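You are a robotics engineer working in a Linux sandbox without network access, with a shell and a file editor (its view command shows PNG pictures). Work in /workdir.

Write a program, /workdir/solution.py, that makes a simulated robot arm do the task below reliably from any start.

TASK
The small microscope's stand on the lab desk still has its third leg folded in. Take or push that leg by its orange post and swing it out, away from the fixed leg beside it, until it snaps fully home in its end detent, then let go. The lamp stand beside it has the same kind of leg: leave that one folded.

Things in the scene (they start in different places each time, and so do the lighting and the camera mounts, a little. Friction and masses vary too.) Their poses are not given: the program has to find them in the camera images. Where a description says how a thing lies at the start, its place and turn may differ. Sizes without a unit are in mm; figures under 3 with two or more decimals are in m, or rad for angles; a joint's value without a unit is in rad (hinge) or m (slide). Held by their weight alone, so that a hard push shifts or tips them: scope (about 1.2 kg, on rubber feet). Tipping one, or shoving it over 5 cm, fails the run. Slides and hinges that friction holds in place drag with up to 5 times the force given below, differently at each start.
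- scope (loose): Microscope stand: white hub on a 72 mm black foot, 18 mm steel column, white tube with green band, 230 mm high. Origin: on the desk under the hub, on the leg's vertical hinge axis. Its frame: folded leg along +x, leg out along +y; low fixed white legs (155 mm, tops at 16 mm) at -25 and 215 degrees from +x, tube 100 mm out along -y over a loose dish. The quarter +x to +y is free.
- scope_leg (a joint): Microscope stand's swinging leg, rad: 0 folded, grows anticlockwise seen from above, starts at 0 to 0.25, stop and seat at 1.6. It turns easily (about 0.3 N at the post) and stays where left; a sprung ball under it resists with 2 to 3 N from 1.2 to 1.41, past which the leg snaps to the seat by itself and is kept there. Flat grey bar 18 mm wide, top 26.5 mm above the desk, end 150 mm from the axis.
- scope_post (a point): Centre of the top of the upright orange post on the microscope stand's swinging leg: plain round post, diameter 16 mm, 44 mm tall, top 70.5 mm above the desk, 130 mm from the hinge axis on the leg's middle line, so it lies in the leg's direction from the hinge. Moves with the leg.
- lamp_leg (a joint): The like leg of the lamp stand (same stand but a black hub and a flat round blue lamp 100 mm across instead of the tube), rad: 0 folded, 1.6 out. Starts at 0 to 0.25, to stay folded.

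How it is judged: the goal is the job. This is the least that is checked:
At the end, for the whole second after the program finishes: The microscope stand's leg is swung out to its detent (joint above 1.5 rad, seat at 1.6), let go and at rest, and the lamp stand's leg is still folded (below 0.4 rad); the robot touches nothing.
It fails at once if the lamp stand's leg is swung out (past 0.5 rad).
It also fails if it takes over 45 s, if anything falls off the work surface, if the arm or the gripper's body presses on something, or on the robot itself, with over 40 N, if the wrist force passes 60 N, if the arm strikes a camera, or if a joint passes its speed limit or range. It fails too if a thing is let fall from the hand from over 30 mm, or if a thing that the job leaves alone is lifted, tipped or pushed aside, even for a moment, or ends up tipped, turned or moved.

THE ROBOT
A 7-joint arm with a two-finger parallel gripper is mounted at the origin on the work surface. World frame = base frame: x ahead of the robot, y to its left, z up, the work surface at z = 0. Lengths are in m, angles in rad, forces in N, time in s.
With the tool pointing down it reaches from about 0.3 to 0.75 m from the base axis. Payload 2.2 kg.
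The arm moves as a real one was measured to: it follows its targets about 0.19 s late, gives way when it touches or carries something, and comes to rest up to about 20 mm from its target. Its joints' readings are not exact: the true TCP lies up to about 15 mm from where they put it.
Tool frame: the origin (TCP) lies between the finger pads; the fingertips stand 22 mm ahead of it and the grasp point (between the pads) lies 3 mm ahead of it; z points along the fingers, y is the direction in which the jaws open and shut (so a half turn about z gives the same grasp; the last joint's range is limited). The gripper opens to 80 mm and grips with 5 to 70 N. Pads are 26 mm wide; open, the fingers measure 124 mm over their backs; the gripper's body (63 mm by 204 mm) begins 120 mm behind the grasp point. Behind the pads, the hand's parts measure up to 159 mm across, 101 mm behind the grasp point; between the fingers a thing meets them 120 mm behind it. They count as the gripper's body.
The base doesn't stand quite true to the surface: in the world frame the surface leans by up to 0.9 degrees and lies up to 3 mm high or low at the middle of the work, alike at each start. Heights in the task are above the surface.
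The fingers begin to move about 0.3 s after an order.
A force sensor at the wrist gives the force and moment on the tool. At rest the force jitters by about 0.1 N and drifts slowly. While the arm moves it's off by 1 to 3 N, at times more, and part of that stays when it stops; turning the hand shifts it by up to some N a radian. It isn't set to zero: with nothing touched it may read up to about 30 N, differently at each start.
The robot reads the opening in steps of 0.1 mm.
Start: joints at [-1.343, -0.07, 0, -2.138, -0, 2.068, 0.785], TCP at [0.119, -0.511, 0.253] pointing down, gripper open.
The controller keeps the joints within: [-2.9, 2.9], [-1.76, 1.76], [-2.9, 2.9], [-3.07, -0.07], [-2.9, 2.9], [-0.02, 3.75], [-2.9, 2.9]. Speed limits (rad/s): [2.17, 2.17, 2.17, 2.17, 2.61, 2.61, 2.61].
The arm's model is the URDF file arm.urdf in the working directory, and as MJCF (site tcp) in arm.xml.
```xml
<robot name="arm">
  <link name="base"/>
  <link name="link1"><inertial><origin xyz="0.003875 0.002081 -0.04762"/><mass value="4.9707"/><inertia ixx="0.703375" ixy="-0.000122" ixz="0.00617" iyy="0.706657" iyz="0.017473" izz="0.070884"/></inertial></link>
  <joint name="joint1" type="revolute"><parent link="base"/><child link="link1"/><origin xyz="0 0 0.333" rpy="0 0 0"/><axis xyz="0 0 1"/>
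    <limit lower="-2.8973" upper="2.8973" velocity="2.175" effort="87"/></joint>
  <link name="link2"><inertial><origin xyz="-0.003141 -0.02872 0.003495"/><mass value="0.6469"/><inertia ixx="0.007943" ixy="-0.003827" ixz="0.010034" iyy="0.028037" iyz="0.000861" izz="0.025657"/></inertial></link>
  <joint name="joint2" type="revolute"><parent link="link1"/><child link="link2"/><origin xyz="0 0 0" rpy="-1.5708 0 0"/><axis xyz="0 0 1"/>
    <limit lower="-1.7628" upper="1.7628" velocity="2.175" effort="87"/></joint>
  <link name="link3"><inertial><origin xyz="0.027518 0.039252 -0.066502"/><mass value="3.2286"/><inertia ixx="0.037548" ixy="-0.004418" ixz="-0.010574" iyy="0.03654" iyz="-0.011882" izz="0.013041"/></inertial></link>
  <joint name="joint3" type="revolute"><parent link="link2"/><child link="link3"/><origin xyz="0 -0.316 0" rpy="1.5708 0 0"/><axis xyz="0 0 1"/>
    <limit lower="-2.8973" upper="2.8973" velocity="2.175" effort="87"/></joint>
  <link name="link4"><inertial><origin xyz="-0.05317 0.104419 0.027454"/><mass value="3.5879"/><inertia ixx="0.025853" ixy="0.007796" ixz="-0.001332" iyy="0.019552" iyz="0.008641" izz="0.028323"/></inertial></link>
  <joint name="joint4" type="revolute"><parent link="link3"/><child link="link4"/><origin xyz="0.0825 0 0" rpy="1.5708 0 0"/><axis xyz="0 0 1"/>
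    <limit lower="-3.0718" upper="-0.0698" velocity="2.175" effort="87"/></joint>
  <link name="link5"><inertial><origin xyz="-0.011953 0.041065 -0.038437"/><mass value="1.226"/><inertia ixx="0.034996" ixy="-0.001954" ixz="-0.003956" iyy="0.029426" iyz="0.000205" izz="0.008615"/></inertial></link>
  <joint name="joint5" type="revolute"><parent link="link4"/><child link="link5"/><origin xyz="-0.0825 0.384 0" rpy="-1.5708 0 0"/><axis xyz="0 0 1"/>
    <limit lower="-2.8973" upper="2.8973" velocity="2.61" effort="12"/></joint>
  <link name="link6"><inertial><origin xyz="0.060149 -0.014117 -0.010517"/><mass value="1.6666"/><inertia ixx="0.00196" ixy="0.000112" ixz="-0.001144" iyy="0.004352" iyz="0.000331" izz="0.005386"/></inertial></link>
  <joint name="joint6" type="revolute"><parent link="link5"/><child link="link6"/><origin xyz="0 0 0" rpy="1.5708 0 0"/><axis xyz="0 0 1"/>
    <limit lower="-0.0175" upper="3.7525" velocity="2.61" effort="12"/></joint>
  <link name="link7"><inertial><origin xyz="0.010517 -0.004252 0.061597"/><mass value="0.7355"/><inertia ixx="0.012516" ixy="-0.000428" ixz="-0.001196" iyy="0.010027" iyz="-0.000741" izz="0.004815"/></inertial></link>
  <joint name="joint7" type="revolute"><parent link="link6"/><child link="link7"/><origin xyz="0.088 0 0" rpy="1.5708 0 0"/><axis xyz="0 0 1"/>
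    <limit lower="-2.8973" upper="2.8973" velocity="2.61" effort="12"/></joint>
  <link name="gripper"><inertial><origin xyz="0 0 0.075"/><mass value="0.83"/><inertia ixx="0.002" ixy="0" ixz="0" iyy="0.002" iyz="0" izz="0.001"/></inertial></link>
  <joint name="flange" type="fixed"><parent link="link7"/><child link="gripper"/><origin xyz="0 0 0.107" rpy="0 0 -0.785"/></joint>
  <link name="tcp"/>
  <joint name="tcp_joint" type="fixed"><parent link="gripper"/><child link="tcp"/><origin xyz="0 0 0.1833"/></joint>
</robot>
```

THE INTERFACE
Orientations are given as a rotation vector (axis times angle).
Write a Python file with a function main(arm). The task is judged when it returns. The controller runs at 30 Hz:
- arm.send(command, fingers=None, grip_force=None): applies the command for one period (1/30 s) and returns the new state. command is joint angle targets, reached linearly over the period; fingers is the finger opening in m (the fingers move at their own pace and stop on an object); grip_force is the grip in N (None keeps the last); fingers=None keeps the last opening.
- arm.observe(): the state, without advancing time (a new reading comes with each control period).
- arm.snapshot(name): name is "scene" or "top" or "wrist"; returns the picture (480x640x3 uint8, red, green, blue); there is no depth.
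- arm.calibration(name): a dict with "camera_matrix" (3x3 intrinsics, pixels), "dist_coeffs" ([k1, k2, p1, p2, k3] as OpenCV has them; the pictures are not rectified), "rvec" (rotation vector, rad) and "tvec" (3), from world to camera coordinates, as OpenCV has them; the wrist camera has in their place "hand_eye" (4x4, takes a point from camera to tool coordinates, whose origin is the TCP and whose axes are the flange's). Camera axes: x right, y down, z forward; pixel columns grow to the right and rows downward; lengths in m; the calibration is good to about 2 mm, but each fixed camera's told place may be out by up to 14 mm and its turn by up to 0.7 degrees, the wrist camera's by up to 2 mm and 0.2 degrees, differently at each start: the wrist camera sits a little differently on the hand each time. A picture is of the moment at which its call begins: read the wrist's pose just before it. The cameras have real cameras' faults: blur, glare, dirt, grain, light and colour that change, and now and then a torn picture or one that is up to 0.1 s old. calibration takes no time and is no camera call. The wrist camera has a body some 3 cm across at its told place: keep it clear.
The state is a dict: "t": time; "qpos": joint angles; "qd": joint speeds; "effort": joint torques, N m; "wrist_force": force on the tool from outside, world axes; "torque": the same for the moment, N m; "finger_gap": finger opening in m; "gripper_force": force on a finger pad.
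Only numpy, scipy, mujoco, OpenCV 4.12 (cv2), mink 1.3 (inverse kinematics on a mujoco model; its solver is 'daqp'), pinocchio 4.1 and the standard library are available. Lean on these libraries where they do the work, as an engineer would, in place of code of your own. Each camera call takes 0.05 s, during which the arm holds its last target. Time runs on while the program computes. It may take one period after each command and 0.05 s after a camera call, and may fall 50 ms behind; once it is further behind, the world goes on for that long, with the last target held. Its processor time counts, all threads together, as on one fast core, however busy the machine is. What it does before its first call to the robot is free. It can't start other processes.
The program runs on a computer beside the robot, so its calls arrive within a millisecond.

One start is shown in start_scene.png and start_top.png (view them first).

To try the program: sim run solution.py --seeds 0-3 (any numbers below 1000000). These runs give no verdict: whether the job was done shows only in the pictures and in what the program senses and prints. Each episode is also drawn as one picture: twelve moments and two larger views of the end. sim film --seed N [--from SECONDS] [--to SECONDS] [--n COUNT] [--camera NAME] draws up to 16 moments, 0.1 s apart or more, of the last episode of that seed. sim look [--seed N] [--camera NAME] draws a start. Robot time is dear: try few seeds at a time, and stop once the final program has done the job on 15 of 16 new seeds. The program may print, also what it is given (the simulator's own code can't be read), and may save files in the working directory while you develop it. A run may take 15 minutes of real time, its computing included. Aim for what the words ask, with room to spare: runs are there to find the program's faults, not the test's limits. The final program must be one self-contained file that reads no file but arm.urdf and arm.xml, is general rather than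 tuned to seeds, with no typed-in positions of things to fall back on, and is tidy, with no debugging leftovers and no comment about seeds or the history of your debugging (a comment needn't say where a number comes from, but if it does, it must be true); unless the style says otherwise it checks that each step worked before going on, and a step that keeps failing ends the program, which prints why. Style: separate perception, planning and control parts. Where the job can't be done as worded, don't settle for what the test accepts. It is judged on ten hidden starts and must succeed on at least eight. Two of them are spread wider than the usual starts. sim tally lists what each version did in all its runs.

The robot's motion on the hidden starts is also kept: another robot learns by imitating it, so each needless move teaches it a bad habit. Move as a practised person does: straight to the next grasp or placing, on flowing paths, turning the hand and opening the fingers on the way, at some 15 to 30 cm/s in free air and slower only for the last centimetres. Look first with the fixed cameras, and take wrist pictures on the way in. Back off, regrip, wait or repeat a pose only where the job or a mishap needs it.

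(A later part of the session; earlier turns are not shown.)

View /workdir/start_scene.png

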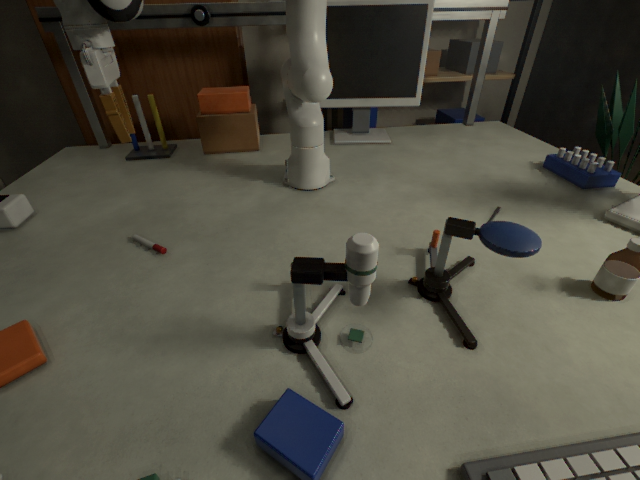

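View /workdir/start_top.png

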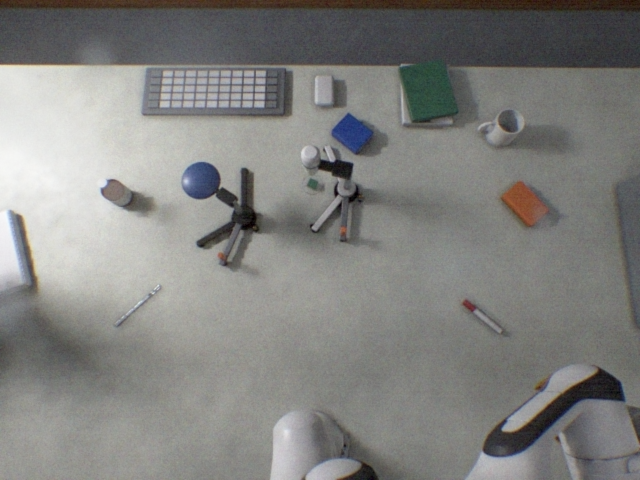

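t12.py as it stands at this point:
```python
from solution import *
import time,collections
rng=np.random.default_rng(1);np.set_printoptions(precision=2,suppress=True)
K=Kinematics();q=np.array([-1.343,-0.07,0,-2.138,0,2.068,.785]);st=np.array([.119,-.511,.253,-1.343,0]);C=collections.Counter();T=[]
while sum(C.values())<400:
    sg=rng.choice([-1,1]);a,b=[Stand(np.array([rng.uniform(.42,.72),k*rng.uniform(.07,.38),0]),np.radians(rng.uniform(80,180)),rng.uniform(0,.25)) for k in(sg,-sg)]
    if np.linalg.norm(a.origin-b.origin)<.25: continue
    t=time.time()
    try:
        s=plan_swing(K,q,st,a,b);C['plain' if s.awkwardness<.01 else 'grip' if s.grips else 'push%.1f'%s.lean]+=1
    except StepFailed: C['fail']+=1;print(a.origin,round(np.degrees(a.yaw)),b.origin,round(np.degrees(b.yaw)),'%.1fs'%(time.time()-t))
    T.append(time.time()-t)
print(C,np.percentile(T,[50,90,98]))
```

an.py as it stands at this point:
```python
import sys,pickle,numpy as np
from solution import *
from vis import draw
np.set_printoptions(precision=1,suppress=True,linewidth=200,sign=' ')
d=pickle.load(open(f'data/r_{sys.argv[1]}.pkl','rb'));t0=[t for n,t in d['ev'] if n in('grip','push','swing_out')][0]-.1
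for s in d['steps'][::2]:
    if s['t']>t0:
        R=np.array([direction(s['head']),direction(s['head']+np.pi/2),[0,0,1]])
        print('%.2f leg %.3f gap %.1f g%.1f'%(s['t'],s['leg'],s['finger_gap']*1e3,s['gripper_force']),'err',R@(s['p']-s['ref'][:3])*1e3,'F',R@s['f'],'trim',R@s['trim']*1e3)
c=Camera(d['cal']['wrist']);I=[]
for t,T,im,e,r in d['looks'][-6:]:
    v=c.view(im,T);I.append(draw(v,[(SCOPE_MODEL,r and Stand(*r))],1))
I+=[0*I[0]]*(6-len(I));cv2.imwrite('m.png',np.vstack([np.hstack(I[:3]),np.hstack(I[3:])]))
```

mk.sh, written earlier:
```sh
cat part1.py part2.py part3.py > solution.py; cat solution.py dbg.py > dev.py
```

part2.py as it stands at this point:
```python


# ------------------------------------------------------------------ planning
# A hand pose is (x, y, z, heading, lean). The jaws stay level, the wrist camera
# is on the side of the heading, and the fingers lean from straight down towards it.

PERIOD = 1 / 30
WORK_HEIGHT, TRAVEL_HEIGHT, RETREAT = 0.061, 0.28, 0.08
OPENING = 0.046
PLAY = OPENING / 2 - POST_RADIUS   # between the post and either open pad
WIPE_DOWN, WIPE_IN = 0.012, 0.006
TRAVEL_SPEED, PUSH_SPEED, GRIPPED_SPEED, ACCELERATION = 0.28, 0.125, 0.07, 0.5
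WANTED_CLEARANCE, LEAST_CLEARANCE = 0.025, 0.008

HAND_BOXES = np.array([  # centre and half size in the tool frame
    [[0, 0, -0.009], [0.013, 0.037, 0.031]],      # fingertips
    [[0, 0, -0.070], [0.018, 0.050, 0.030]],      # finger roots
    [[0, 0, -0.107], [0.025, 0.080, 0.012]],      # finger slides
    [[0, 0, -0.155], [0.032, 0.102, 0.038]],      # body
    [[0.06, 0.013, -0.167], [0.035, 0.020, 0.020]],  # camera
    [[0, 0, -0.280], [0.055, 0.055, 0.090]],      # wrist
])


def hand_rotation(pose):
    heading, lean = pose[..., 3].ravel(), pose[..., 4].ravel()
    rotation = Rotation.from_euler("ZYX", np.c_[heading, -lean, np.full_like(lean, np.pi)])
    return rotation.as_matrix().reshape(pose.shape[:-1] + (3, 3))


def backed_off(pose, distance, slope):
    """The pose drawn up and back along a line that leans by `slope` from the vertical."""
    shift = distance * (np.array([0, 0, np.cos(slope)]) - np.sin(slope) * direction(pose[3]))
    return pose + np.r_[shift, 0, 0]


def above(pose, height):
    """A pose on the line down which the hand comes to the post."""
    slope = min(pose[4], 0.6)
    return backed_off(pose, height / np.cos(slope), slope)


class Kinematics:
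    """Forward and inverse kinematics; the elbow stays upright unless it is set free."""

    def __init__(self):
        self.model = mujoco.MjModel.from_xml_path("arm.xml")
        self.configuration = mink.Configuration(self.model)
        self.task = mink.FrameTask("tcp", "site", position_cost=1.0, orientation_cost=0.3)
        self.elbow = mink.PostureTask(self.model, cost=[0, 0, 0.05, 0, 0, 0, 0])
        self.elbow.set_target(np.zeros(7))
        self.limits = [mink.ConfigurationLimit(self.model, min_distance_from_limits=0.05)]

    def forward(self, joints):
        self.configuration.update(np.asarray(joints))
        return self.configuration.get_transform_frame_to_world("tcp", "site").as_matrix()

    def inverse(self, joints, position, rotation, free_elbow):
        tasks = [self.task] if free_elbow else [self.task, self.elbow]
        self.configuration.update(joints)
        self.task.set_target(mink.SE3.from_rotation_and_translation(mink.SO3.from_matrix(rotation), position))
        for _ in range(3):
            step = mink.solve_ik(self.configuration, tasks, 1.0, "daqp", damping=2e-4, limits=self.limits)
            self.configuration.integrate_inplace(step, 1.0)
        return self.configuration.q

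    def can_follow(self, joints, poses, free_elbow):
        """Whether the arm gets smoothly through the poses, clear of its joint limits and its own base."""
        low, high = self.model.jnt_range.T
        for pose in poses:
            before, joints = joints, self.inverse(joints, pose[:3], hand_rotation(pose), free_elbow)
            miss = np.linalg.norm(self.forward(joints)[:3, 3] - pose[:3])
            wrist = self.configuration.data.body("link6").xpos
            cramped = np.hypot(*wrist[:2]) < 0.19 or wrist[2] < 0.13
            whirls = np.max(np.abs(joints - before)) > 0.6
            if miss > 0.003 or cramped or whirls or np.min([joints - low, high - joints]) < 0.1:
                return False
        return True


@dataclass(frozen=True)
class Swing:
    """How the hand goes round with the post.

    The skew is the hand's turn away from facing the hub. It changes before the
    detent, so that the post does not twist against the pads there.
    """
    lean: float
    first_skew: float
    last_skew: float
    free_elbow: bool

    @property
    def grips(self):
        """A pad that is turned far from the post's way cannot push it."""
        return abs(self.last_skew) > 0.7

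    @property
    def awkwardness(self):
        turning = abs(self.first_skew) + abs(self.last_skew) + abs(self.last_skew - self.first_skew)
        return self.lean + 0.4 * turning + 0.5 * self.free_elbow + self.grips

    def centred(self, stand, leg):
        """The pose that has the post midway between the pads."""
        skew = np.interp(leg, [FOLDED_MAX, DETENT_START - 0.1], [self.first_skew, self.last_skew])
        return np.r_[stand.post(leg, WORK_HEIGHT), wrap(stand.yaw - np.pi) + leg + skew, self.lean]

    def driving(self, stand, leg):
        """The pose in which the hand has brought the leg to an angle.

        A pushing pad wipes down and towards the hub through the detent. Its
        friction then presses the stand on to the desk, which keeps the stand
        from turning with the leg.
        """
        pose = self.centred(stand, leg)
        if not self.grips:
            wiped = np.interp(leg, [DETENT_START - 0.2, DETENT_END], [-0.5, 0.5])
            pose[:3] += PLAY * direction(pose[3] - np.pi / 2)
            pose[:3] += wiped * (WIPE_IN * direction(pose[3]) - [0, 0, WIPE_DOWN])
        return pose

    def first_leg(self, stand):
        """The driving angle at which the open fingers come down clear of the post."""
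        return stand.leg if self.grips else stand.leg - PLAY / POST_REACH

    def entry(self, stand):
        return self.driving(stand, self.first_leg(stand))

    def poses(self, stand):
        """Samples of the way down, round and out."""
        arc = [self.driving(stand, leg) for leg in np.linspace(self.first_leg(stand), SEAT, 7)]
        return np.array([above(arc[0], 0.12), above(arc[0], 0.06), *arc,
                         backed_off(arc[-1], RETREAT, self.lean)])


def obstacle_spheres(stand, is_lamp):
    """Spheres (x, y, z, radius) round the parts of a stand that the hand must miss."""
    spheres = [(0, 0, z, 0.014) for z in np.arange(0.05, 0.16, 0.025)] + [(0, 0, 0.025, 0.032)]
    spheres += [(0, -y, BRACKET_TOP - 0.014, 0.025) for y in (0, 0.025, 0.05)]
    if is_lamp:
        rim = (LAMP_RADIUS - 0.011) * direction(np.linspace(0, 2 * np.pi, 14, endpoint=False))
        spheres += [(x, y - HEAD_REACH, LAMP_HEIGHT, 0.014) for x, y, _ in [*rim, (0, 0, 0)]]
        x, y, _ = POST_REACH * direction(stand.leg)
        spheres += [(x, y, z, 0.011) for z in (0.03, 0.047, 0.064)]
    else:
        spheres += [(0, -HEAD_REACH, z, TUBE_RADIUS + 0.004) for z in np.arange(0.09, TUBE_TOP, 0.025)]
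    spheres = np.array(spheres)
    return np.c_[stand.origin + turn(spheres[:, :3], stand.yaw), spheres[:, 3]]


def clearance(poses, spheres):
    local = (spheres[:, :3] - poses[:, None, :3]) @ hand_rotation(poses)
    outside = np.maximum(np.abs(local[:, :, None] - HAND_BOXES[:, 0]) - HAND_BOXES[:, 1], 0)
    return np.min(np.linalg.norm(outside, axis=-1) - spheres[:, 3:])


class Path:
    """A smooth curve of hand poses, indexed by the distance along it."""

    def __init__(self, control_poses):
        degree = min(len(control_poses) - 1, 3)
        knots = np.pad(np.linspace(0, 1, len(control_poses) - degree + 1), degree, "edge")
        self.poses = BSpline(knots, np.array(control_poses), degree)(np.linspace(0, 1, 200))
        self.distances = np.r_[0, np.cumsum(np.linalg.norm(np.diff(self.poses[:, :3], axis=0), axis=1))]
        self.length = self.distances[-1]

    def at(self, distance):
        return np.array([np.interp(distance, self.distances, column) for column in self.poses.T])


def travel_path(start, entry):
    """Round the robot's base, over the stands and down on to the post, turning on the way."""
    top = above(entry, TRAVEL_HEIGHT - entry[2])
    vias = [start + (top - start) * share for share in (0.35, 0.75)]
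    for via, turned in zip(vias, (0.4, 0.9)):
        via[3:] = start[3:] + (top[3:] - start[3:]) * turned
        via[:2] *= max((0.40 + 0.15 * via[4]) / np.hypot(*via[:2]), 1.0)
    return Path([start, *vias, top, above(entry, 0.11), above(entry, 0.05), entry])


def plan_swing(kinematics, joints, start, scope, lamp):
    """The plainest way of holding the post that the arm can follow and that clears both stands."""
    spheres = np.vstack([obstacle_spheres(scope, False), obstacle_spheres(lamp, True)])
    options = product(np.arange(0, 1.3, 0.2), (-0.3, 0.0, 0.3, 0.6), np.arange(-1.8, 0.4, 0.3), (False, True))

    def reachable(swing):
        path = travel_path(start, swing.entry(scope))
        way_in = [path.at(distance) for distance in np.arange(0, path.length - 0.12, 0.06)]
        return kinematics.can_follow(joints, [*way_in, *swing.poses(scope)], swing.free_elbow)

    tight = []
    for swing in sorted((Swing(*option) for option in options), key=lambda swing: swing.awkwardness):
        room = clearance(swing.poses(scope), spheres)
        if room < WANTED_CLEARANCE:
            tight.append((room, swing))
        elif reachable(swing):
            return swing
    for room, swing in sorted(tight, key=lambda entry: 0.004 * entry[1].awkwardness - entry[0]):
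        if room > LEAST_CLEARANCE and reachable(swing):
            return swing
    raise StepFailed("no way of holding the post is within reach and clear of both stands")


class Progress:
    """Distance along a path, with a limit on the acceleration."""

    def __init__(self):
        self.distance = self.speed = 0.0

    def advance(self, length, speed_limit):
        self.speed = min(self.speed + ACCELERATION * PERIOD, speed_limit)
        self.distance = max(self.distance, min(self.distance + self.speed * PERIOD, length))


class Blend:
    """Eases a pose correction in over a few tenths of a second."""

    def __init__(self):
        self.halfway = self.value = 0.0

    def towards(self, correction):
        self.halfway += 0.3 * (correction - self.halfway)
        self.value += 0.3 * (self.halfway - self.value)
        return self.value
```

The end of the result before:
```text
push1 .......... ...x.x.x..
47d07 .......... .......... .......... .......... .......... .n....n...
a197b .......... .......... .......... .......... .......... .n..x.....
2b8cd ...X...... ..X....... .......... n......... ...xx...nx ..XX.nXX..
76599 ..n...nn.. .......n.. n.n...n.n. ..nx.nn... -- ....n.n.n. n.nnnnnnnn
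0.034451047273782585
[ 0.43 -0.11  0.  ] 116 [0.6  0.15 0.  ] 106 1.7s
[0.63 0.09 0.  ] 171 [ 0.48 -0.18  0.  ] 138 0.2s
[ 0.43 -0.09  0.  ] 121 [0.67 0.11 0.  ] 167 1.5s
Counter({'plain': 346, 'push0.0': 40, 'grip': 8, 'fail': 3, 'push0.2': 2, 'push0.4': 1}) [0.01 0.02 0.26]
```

```bash
cd /workdir; sed -i 's/product(np.arange(0, 1.3, 0.2), /product((-0.1, *np.arange(0, 1.3, 0.2)), /; s/0.3, 0.6), np.arange(-1.8/0.3, 0.6),\n                      np.arange(-1.8/; s/return self.lean + 0.4/return abs(self.lean) + 0.4/' part2.py; sh mk.sh; python3 t12.py && sim run dev.py --seeds 11 && sim run dev.py --seeds 7-10
```

```text
[0.63 0.09 0.  ] 171 [ 0.48 -0.18  0.  ] 138 0.2s
Counter({'plain': 346, 'push0.0': 40, 'grip': 7, 'push-0.1': 3, 'push0.2': 2, 'push0.4': 1, 'fail': 1}) [0.01 0.03 0.22]
seed 11: ran (11.42 s, 0.32 s of it while the program computed)
  peaks (forces smoothed over 0.04 s; joint_speed as a share of its limit): {'wrist_N': 3.82, 'joint_speed': 0.44}
  printed:
    top [ 0.6395  0.2699 -0.0002] 1.942 0.087 [0. 0. 0. 0.]
    4.17 look z0.270 [0.6678 0.2767 0.0085] yaw 1.961 leg 0.075 post-tcp [ 0.0655  0.0744 -0.201 ]
    4.52 look z0.230 [0.6688 0.2762 0.0095] yaw 1.961 leg 0.075 post-tcp [ 0.0234  0.0063 -0.1598]
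    4.83 look z0.169 [0.6662 0.277  0.0064] yaw 1.953 leg 0.072 post-tcp [ 0.0014 -0.0029 -0.1014]
    6.72 look z0.076 [0.6626 0.2767 0.0066] yaw 1.968 leg 0.676 post-tcp [ 0.0084  0.0121 -0.008 ]
    7.87 look z0.067 [0.6652 0.2651 0.0059] yaw 2.072 leg 1.232 post-tcp [-0.0039  0.0144  0.0004]
    8.35 look z0.062 [0.6702 0.2516 0.0053] yaw 2.200 leg 1.224 post-tcp [-0.0066  0.0132  0.0042]
    8.80 look z0.060 [0.677  0.2398 0.0058] yaw 2.318 leg 1.223 post-tcp [-0.0079  0.0126  0.0069]
    FAILED swing_out the stand slides instead of letting its leg past the detent
    10.02 look z0.142 [0.6839 0.2339 0.0061] yaw 2.356 leg 1.229 post-tcp [-0.0019  0.0021 -0.0752]
    10.07 look z0.141 [0.6838 0.234  0.0061] yaw 2.353 leg 1.234 post-tcp [-0.0004  0.0025 -0.0738]
    FAILED run the stand slides instead of letting its leg past the detent
    Stopped: the stand slides instead of letting its leg past the detent.
    pad 0.91:1.2 0.96:1.2 1.01:1.2 1.06:1.2 1.10:1.1 1.14:1.1 1.19:1.1 1.23:2.2 1.27:2.5 1.30:2.5 1.32:2.6 1.35:2.5 1.38:2.6 1.41:2.5 1.23:2.6 1.28:2.5 1.30:2.6 1.33:2.6 1.36:2.5 1.40:2.5 1.44:2.5 1.27:2.4 1.30:2.3 1.32:2.5 1.35:2.5 1.39:2.5 1.43:2.6 1.22:2.4 1.22:2.5 1.22:2.4 1.22:1.3 1.22:1.0 1.22:0.6 1.22:0.2
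    f0f67 run 0.37 reach 0.37 swing_out 5.65 let_go 8.85
seed 11 drawn, picture: /workdir/pics/film_27_11.png
1 run
seed 7: ran (8.97 s, 0.32 s of it while the program computed)
  peaks (forces smoothed over 0.04 s; joint_speed as a share of its limit): {'wrist_N': 3.48, 'joint_speed': 0.46}
  printed:
    top [ 0.6344 -0.2861 -0.0001] 2.100 0.117 [0. 0. 0. 0.]
    2.53 look z0.272 [ 0.6457 -0.2903  0.0053] yaw 2.126 leg 0.119 post-tcp [ 0.0669  0.0315 -0.206 ]
    2.85 look z0.238 [ 0.6474 -0.2908  0.0073] yaw 2.122 leg 0.116 post-tcp [ 0.0192 -0.0064 -0.1694]
    3.17 look z0.175 [ 0.6463 -0.2903  0.0087] yaw 2.123 leg 0.110 post-tcp [ 0.0021 -0.0014 -0.1051]
    5.05 look z0.077 [ 0.641  -0.287   0.0028] yaw 2.127 leg 0.705 post-tcp [ 0.0033  0.0161 -0.013 ]
    6.20 look z0.056 [ 0.638  -0.2891  0.0038] yaw 2.128 leg 1.441 post-tcp [-0.0129  0.0115  0.0089]
    7.62 look z0.141 [ 0.6383 -0.2915  0.0048] yaw 2.123 leg 1.592 post-tcp [-0.0043  0.0016 -0.0747]
    The leg is home, at 1.59 rad.
    pad 0.92:1.1 0.97:1.1 1.02:1.2 1.07:1.2 1.12:1.2 1.16:1.2 1.21:1.5 1.25:3.0 1.29:2.6 1.32:2.3 1.35:1.9 1.38:1.5 1.42:1.0 1.44:0.3 1.58:0.3 1.58:0.7 1.58:0.8 1.58:0.7 1.58:0.6 1.58:0.2 1.58:0.0
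    d47e3 run 0.37 reach 0.37 swing_out 4.02 let_go 6.55
seed 8: ran (10.37 s, 0.32 s of it while the program computed)
  peaks (forces smoothed over 0.04 s; joint_speed as a share of its limit): {'wrist_N': 4.14, 'joint_speed': 0.46}
  printed:
    top [0.5978 0.2656 0.    ] 2.695 0.050 [0. 0. 0. 0.]
    3.80 look z0.271 [0.605  0.2795 0.0081] yaw 2.726 leg 0.053 post-tcp [ 0.038   0.0766 -0.2018]
    4.12 look z0.232 [0.6051 0.2805 0.0087] yaw 2.724 leg 0.052 post-tcp [ 0.0091  0.014  -0.1628]
    4.43 look z0.173 [0.6034 0.2798 0.0078] yaw 2.716 leg 0.049 post-tcp [-0.0037 -0.002  -0.1047]
    6.38 look z0.077 [0.5983 0.2789 0.0052] yaw 2.730 leg 0.695 post-tcp [-0.0061  0.0155 -0.011 ]
    7.53 look z0.057 [0.5981 0.2752 0.0062] yaw 2.735 leg 1.409 post-tcp [-0.0171  0.0028  0.0099]
    9.02 look z0.144 [0.5995 0.2732 0.0072] yaw 2.724 leg 1.592 post-tcp [-0.0055 -0.0032 -0.0754]
    The leg is home, at 1.59 rad.
    pad 0.94:1.1 0.99:1.1 1.04:1.0 1.08:1.0 1.12:1.1 1.16:1.1 1.20:1.2 1.24:2.0 1.27:3.1 1.31:2.7 1.34:2.3 1.37:1.9 1.41:1.4 1.41:0.6 1.49:0.1 1.57:0.0 1.58:0.6 1.58:0.8 1.58:1.2 1.58:0.8 1.58:0.3
    f8efb run 0.37 reach 0.37 swing_out 5.28 let_go 7.92
seed 9: ran (9.22 s, 0.3 s of it while the program computed)
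  peaks (forces smoothed over 0.04 s; joint_speed as a share of its limit): {'wrist_N': 3.71, 'joint_speed': 0.46}
  printed:
    top [ 0.6842 -0.2214 -0.    ] 2.219 0.205 [0. 0. 0. 0.]
    2.68 look z0.272 [ 0.6827 -0.2306  0.0072] yaw 2.250 leg 0.217 post-tcp [ 0.0562  0.0297 -0.2042]
    3.03 look z0.233 [ 0.6832 -0.2302  0.0066] yaw 2.242 leg 0.213 post-tcp [ 0.0077 -0.0083 -0.1656]
    3.35 look z0.173 [ 0.6824 -0.2288  0.0059] yaw 2.241 leg 0.214 post-tcp [-0.0031 -0.0002 -0.1063]
    5.10 look z0.071 [ 0.6791 -0.2274  0.0042] yaw 2.244 leg 0.727 post-tcp [ 0.0036  0.0145 -0.0059]
    6.22 look z0.058 [ 0.6767 -0.2303  0.0039] yaw 2.262 leg 1.414 post-tcp [-0.0135  0.0091  0.0069]
    7.87 look z0.140 [ 0.6776 -0.2322  0.0063] yaw 2.251 leg 1.593 post-tcp [-0.0034  0.0024 -0.0727]
    The leg is home, at 1.59 rad.
    pad 0.93:1.2 0.97:1.2 1.02:1.3 1.07:1.3 1.12:1.3 1.17:1.3 1.22:2.1 1.26:3.0 1.29:2.7 1.32:2.3 1.35:1.9 1.38:1.5 1.42:1.0 1.46:0.3 1.56:0.6 1.57:1.1 1.58:2.1 1.58:2.0 1.58:1.9 1.58:1.7 1.58:1.7 1.58:1.5 1.58:1.2 1.58:0.9 1.58:0.6 1.58:0.2
    16c0a run 0.35 reach 0.35 swing_out 4.17 let_go 6.73
seed 10: ran (10.06 s, 0.31 s of it while the program computed)
  peaks (forces smoothed over 0.04 s; joint_speed as a share of its limit): {'wrist_N': 3.03, 'joint_speed': 0.45}
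  printed:
    top [ 0.6373  0.18   -0.    ] 2.173 0.190 [0. 0. 0. 0.]
    3.73 look z0.271 [0.6513 0.1869 0.0061] yaw 2.206 leg 0.195 post-tcp [ 0.0483  0.07   -0.2038]
    4.08 look z0.231 [0.6516 0.1873 0.0075] yaw 2.202 leg 0.194 post-tcp [ 0.0145  0.007  -0.1623]
    4.39 look z0.170 [0.6497 0.1868 0.0075] yaw 2.200 leg 0.188 post-tcp [-0.0021 -0.0037 -0.1017]
    6.17 look z0.077 [0.6442 0.1875 0.0052] yaw 2.206 leg 0.704 post-tcp [-0.0002  0.0174 -0.0104]
    7.36 look z0.059 [0.6412 0.1844 0.0044] yaw 2.211 leg 1.423 post-tcp [-0.0103  0.0132  0.006 ]
    8.71 look z0.140 [0.6425 0.1828 0.0054] yaw 2.201 leg 1.597 post-tcp [-0.0066 -0.0006 -0.0734]
    The leg is home, at 1.60 rad.
    pad 0.92:0.6 0.97:0.6 1.01:0.6 1.06:0.6 1.10:0.6 1.15:0.6 1.19:0.6 1.23:1.4 1.27:2.4 1.30:2.0 1.32:1.8 1.35:1.6 1.37:1.3 1.40:0.9 1.44:0.5 1.58:0.0 1.58:0.0 1.58:0.1 1.58:0.1
    3aefd run 0.36 reach 0.36 swing_out 5.21 let_go 7.78
seed 7 drawn, picture: /workdir/pics/film_31_7.png
seed 8 drawn, picture: /workdir/pics/film_31_8.png
seed 9 drawn, picture: /workdir/pics/film_31_9.png
seed 10 drawn, picture: /workdir/pics/film_31_10.png
4 run
```

```bash
cd /workdir; python3 an.py f0f67 | awk '$3>0.6'; python3 an.py 16c0a | awk '$3>0.9'
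```

```text
6.68 leg 0.621 gap 46.0 g0.7 err [ 1.5  0.   2.3] F [ 0.1 -2.  -1.7] trim [  3.6  12.6  12.4]
6.83 leg 0.691 gap 46.0 g0.6 err [ 2.   4.   1.8] F [-0.3 -1.5 -1.2] trim [  4.2  12.   12. ]
6.90 leg 0.855 gap 46.0 g0.6 err [ 3.2  3.1  1.8] F [-1.8 -1.  -1.1] trim [  5.5  10.5  11.7]
6.97 leg 0.910 gap 46.0 g0.6 err [ 3.   7.7  1.7] F [-3.  -1.4 -1.8] trim [  5.4   9.3  11.3]
7.03 leg 0.960 gap 46.0 g0.6 err [ 2.9  5.7  1.4] F [-1.9 -1.7 -1.2] trim [  5.2   7.6  11. ]
7.10 leg 1.010 gap 46.0 g0.6 err [ 2.2  4.1  1.1] F [-1.1 -1.1 -0.1] trim [  5.    6.3  10.7]
7.17 leg 1.056 gap 46.0 g0.6 err [ 2.2  2.6  2.1] F [-0.8 -1.7  0. ] trim [  4.8   5.3  10.5]
7.23 leg 1.100 gap 46.0 g0.6 err [ 2.4  1.6  3. ] F [-1.3 -1.8  0.1] trim [  4.6   4.7  10. ]
7.30 leg 1.144 gap 46.0 g0.6 err [ 2.7  0.9  3.5] F [-1.1 -1.   0.1] trim [ 4.3  4.2  9.4]
7.37 leg 1.186 gap 46.0 g0.6 err [ 3.   0.6  3.4] F [-1.2 -1.9 -0.7] trim [ 3.9  3.9  8.7]
7.43 leg 1.227 gap 46.0 g1.1 err [ 3.2  0.5  3. ] F [-0.5 -2.3  0.4] trim [ 3.5  3.6  8. ]
7.50 leg 1.265 gap 46.0 g1.3 err [ 3.2 -0.1  3. ] F [-0.8 -3.1  1. ] trim [ 3.   3.4  7.4]
7.57 leg 1.296 gap 46.0 g1.2 err [ 3.1 -0.9  3.5] F [-0.9 -2.9  1.2] trim [ 2.4  3.4  6.8]
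7.63 leg 1.325 gap 46.0 g1.3 err [ 3.1 -1.6  4.1] F [-0.8 -3.3  1.7] trim [ 1.9  3.6  6.1]
7.70 leg 1.353 gap 46.0 g1.2 err [ 3.1 -1.9  4.7] F [-1.3 -3.   1.8] trim [ 1.4  3.8  5.2]
7.77 leg 1.382 gap 46.0 g1.3 err [ 3.2 -1.9  5.2] F [-1.4 -2.5  1.8] trim [ 0.9  4.2  4.2]
7.83 leg 1.412 gap 46.0 g1.2 err [ 2.9 -1.6  5. ] F [-1.7 -3.   1.9] trim [ 0.4  4.6  3.2]
7.95 leg 1.232 gap 46.0 g1.3 err [ 2.8 -0.4  4.7] F [-0.9 -3.4  1.7] trim [-0.4  4.8  2.2]
8.02 leg 1.278 gap 46.0 g1.2 err [ 2.8 -0.3  4.5] F [-1.3 -2.9  1.4] trim [-0.8  4.9  1.3]
8.08 leg 1.301 gap 46.0 g1.3 err [ 2.6  0.9  4.1] F [-1.4 -3.3  1.6] trim [-1.2  5.   0.4]
8.15 leg 1.326 gap 46.0 g1.3 err [ 2.5  0.6  3.6] F [-2.2 -3.5  1.3] trim [-1.6  4.8 -0.4]
8.22 leg 1.359 gap 46.0 g1.3 err [ 2.6 -1.2  2.8] F [-1.7 -3.   2. ] trim [-2.   4.8 -1.1]
8.28 leg 1.398 gap 46.0 g1.2 err [ 2.6 -1.9  1.9] F [-2.2 -2.   1.5] trim [-2.3  5.2 -1.6]
8.35 leg 1.439 gap 46.0 g1.2 err [ 2.8 -1.5  1. ] F [-1.9 -2.4  0.9] trim [-2.6  5.7 -1.9]
8.47 leg 1.267 gap 46.0 g1.2 err [ 3.6  0.4 -0.4] F [-2.5 -2.4  1.1] trim [-3.5  5.6 -2. ]
8.53 leg 1.298 gap 46.0 g1.2 err [ 4.1  0.8 -0.9] F [-2.1 -2.6  0.7] trim [-4.1  5.6 -1.9]
8.60 leg 1.323 gap 46.0 g1.2 err [ 3.9  2.8 -0.9] F [-1.4 -2.8  1. ] trim [-4.7  5.5 -1.7]
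8.67 leg 1.351 gap 46.0 g1.2 err [ 3.8 -0.1 -0.7] F [-1.5 -2.8  1.4] trim [-5.4  5.2 -1.5]
8.73 leg 1.386 gap 46.0 g1.3 err [ 3.5 -2.2 -0.6] F [-1.4 -3.   1.1] trim [-5.9  5.6 -1.4]
8.80 leg 1.425 gap 46.0 g1.3 err [ 2.9 -2.8 -0.6] F [-1.  -2.4  1.9] trim [-6.4  6.3 -1.3]
8.92 leg 1.223 gap 46.0 g1.2 err [ 2.2 -1.3 -0.6] F [-0.7 -2.   1.6] trim [-7.4  6.1 -1.2]
8.98 leg 1.223 gap 46.0 g1.2 err [ 2.  -0.9 -0.7] F [-0.8 -2.   1. ] trim [-7.8  6.4 -1. ]
9.05 leg 1.223 gap 46.0 g1.2 err [ 1.4  0.6 -0.9] F [-0.2 -1.9  0.8] trim [-8.2  6.4 -0.9]
9.12 leg 1.223 gap 46.0 g0.7 err [ 0.7  1.9 -2.1] F [-0.5 -1.5 -1.1] trim [-8.4  6.3 -0.7]
9.18 leg 1.223 gap 46.0 g0.5 err [-0.2  3.9 -5. ] F [-0.9 -0.9 -1.8] trim [-8.5  5.8 -0.1]
9.25 leg 1.223 gap 46.0 g0.3 err [-1.9  5.7 -8.9] F [-1.1 -0.4 -2.5] trim [-8.4  4.9  1.1]
9.32 leg 1.223 gap 46.0 g0.1 err [ -4.    6.7 -12.2] F [-1.8 -0.7 -2.5] trim [-7.9  3.7  3. ]
9.38 leg 1.223 gap 46.0 g0.0 err [ -6.2   6.9 -14.1] F [-2.3 -0.4 -2.4] trim [-7.   2.4  5.6]
9.45 leg 1.223 gap 46.0 g0.0 err [ -7.8   6.2 -13. ] F [-2.5 -0.4 -1.1] trim [-5.7  1.   8.4]
9.52 leg 1.223 gap 46.0 g0.0 err [-8.4  4.9 -8.8] F [-2.7 -0.3 -1.5] trim [-4.1 -0.2 10.8]
9.58 leg 1.223 gap 46.0 g0.0 err [-7.9  3.4 -3.5] F [-1.6 -0.2 -0.5] trim [-2.5 -1.1 12.3]
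9.65 leg 1.223 gap 46.0 g0.0 err [-6.8  2.1  1.7] F [-2.4 -0.4 -0.4] trim [-0.9 -1.7 12.7]
9.72 leg 1.223 gap 46.0 g0.0 err [-5.8  1.3  5.7] F [-1.8 -0.4 -0.2] trim [ 0.4 -2.1 12.2]
9.78 leg 1.223 gap 46.0 g0.0 err [-5.   0.9  7.7] F [-1.6 -0.4  0. ] trim [ 1.5 -2.3 10.9]
9.85 leg 1.223 gap 46.0 g0.0 err [-4.1  0.8  7.4] F [-1.6 -0.2  0.4] trim [ 2.5 -2.5  9.4]
9.92 leg 1.223 gap 46.0 g0.0 err [-2.9  0.7  5. ] F [-1.5 -0.4 -0. ] trim [ 3.2 -2.6  8. ]
9.98 leg 1.223 gap 46.0 g0.0 err [-1.2  0.6  3. ] F [-2.3 -0.5 -0.7] trim [ 3.7 -2.8  7.1]
5.42 leg 0.928 gap 46.0 g0.6 err [ 4.4 -3.   4.3] F [ 0.3 -2.9 -0.5] trim [-2.8  4.   8.6]
5.48 leg 0.973 gap 46.0 g0.6 err [ 3.9 -4.1  5. ] F [ 1.9 -2.9  0.4] trim [-3.5  4.8  7.7]
5.55 leg 1.019 gap 46.0 g0.6 err [ 3.9 -4.4  5.8] F [ 1.  -3.1  1.9] trim [-4.   5.9  6.7]
5.62 leg 1.069 gap 46.0 g0.6 err [ 3.7 -4.   6.2] F [ 1.2 -2.7  1.4] trim [-4.5  7.   5.5]
5.68 leg 1.120 gap 46.0 g0.6 err [ 3.4 -3.3  5.9] F [ 1.7 -2.   1.5] trim [-4.8  8.   4.3]
5.75 leg 1.170 gap 46.0 g0.6 err [ 3.  -2.4  4.9] F [ 1.4 -2.4  1.7] trim [-5.   8.9  3.1]
5.82 leg 1.218 gap 46.0 g1.1 err [ 2.5 -1.7  3.5] F [ 1.1 -3.4  2. ] trim [-5.2  9.6  2.2]
5.88 leg 1.259 gap 46.0 g1.5 err [ 2.4 -2.1  2.1] F [ 1.3 -5.   2.6] trim [-5.2 10.1  1.6]
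5.95 leg 1.289 gap 46.0 g1.3 err [ 1.9 -2.8  1.1] F [ 1.9 -4.7  2.6] trim [-5.4 10.8  1.2]
6.02 leg 1.319 gap 46.0 g1.2 err [ 1.3 -3.2  0.4] F [ 1.3 -4.4  1.8] trim [-5.4 11.5  1. ]
6.08 leg 1.350 gap 46.0 g1.0 err [ 0.8 -2.9 -0.1] F [ 1.4 -3.9  1.3] trim [-5.3 12.3  1. ]
6.15 leg 1.385 gap 46.0 g0.8 err [ 0.3 -1.9 -0.6] F [ 1.4 -3.5  0.8] trim [-5. 13.  1.]
6.22 leg 1.423 gap 46.0 g0.5 err [-0.3 -0.4 -1.2] F [ 0.8 -3.5  0.4] trim [-4.5 13.5  1.2]
6.33 leg 1.459 gap 46.0 g0.1 err [-0.7  2.5 -1.8] F [ 0.7 -2.4  0.2] trim [-3.6 13.5  1.5]
6.40 leg 1.496 gap 46.0 g0.0 err [-0.7  3.6 -2. ] F [ 0.6 -2.2 -0.1] trim [-3.  13.   1.9]
6.47 leg 1.524 gap 46.0 g0.0 err [-0.9  5.8 -2.2] F [ 0.3 -2.2  0. ] trim [-2.5 12.3  2.3]
6.53 leg 1.545 gap 46.0 g0.0 err [-1.4  5.2 -2.1] F [-0.2 -2.5 -0.1] trim [-2.  11.2  2.7]
6.60 leg 1.562 gap 46.0 g0.3 err [-1.7  4.1 -1.9] F [-0.1 -2.9 -0.1] trim [-1.5 10.2  3.1]
6.67 leg 1.573 gap 46.0 g0.6 err [-2.   2.6 -1.7] F [-0.5 -3.7  0.1] trim [-1.1  9.5  3.5]
6.73 leg 1.578 gap 46.0 g1.1 err [-2.3  0.5 -1.7] F [-1.5 -4.4 -0.3] trim [-0.6  9.   3.8]
6.80 leg 1.579 gap 46.0 g1.0 err [-2.3 -1.5 -1.7] F [-1.1 -4.3 -0.2] trim [-0.1  9.   4.2]
6.87 leg 1.579 gap 46.0 g1.0 err [-2.4 -2.3 -1.6] F [-1.  -4.2 -0.3] trim [ 0.3  9.4  4.5]
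6.93 leg 1.579 gap 46.0 g0.9 err [-2.5 -2.3 -1.5] F [-0.8 -3.9 -0.8] trim [ 0.8  9.9  4.8]
7.00 leg 1.579 gap 46.0 g0.8 err [-2.4 -0.9 -2.7] F [-0.2 -4.3 -1.2] trim [  1.3  10.3   5.2]
7.07 leg 1.579 gap 46.0 g0.8 err [-2.3  1.3 -5.3] F [-0.3 -4.1 -1.9] trim [  1.8  10.4   5.8]
7.13 leg 1.579 gap 46.0 g0.6 err [-1.9  3.6 -8.5] F [ 0.1 -3.5 -2.4] trim [  2.2  10.    7. ]
7.20 leg 1.579 gap 46.0 g0.4 err [ -1.3   5.7 -10.6] F [ 0.3 -2.7 -2.4] trim [ 2.6  9.2  8.8]
7.27 leg 1.579 gap 46.0 g0.3 err [ -0.9   7.4 -11.2] F [ 0.6 -2.7 -1.9] trim [  2.8   7.9  11. ]
7.33 leg 1.579 gap 46.0 g0.1 err [-0.7  8.4 -8.9] F [ 0.8 -1.7 -0.2] trim [  3.    6.4  13.2]
7.40 leg 1.579 gap 46.0 g0.0 err [-0.7  8.8 -3.8] F [ 0.5 -2.   0.6] trim [  3.2   4.7  14.7]
7.47 leg 1.579 gap 46.0 g0.0 err [-0.5  8.6  2.2] F [ 0.6 -2.5  0.8] trim [  3.3   2.9  15.2]
7.53 leg 1.579 gap 46.0 g0.0 err [-0.2  8.1  7.3] F [ 0.9 -2.3  0.8] trim [  3.4   1.2  14.5]
7.60 leg 1.579 gap 46.0 g0.0 err [  0.1   7.4  10.2] F [ 0.6 -2.7  1.3] trim [ 3.4 -0.4 12.9]
7.67 leg 1.579 gap 46.0 g0.0 err [  0.5   6.3  10.4] F [ 0.6 -2.4  1.4] trim [ 3.3 -1.8 10.8]
7.73 leg 1.579 gap 46.0 g0.0 err [ 1.1  5.   8.1] F [ 0.4 -2.2  1.2] trim [ 3.2 -3.   8.8]
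7.80 leg 1.579 gap 46.0 g0.0 err [ 1.8  3.1  4.1] F [ 0.4 -2.5  0.3] trim [ 3.  -3.9  7.3]
7.87 leg 1.579 gap 46.0 g0.0 err [ 2.7  0.8  1.1] F [ 0.5 -2.6 -0.5] trim [ 2.5 -4.4  6.7]
```

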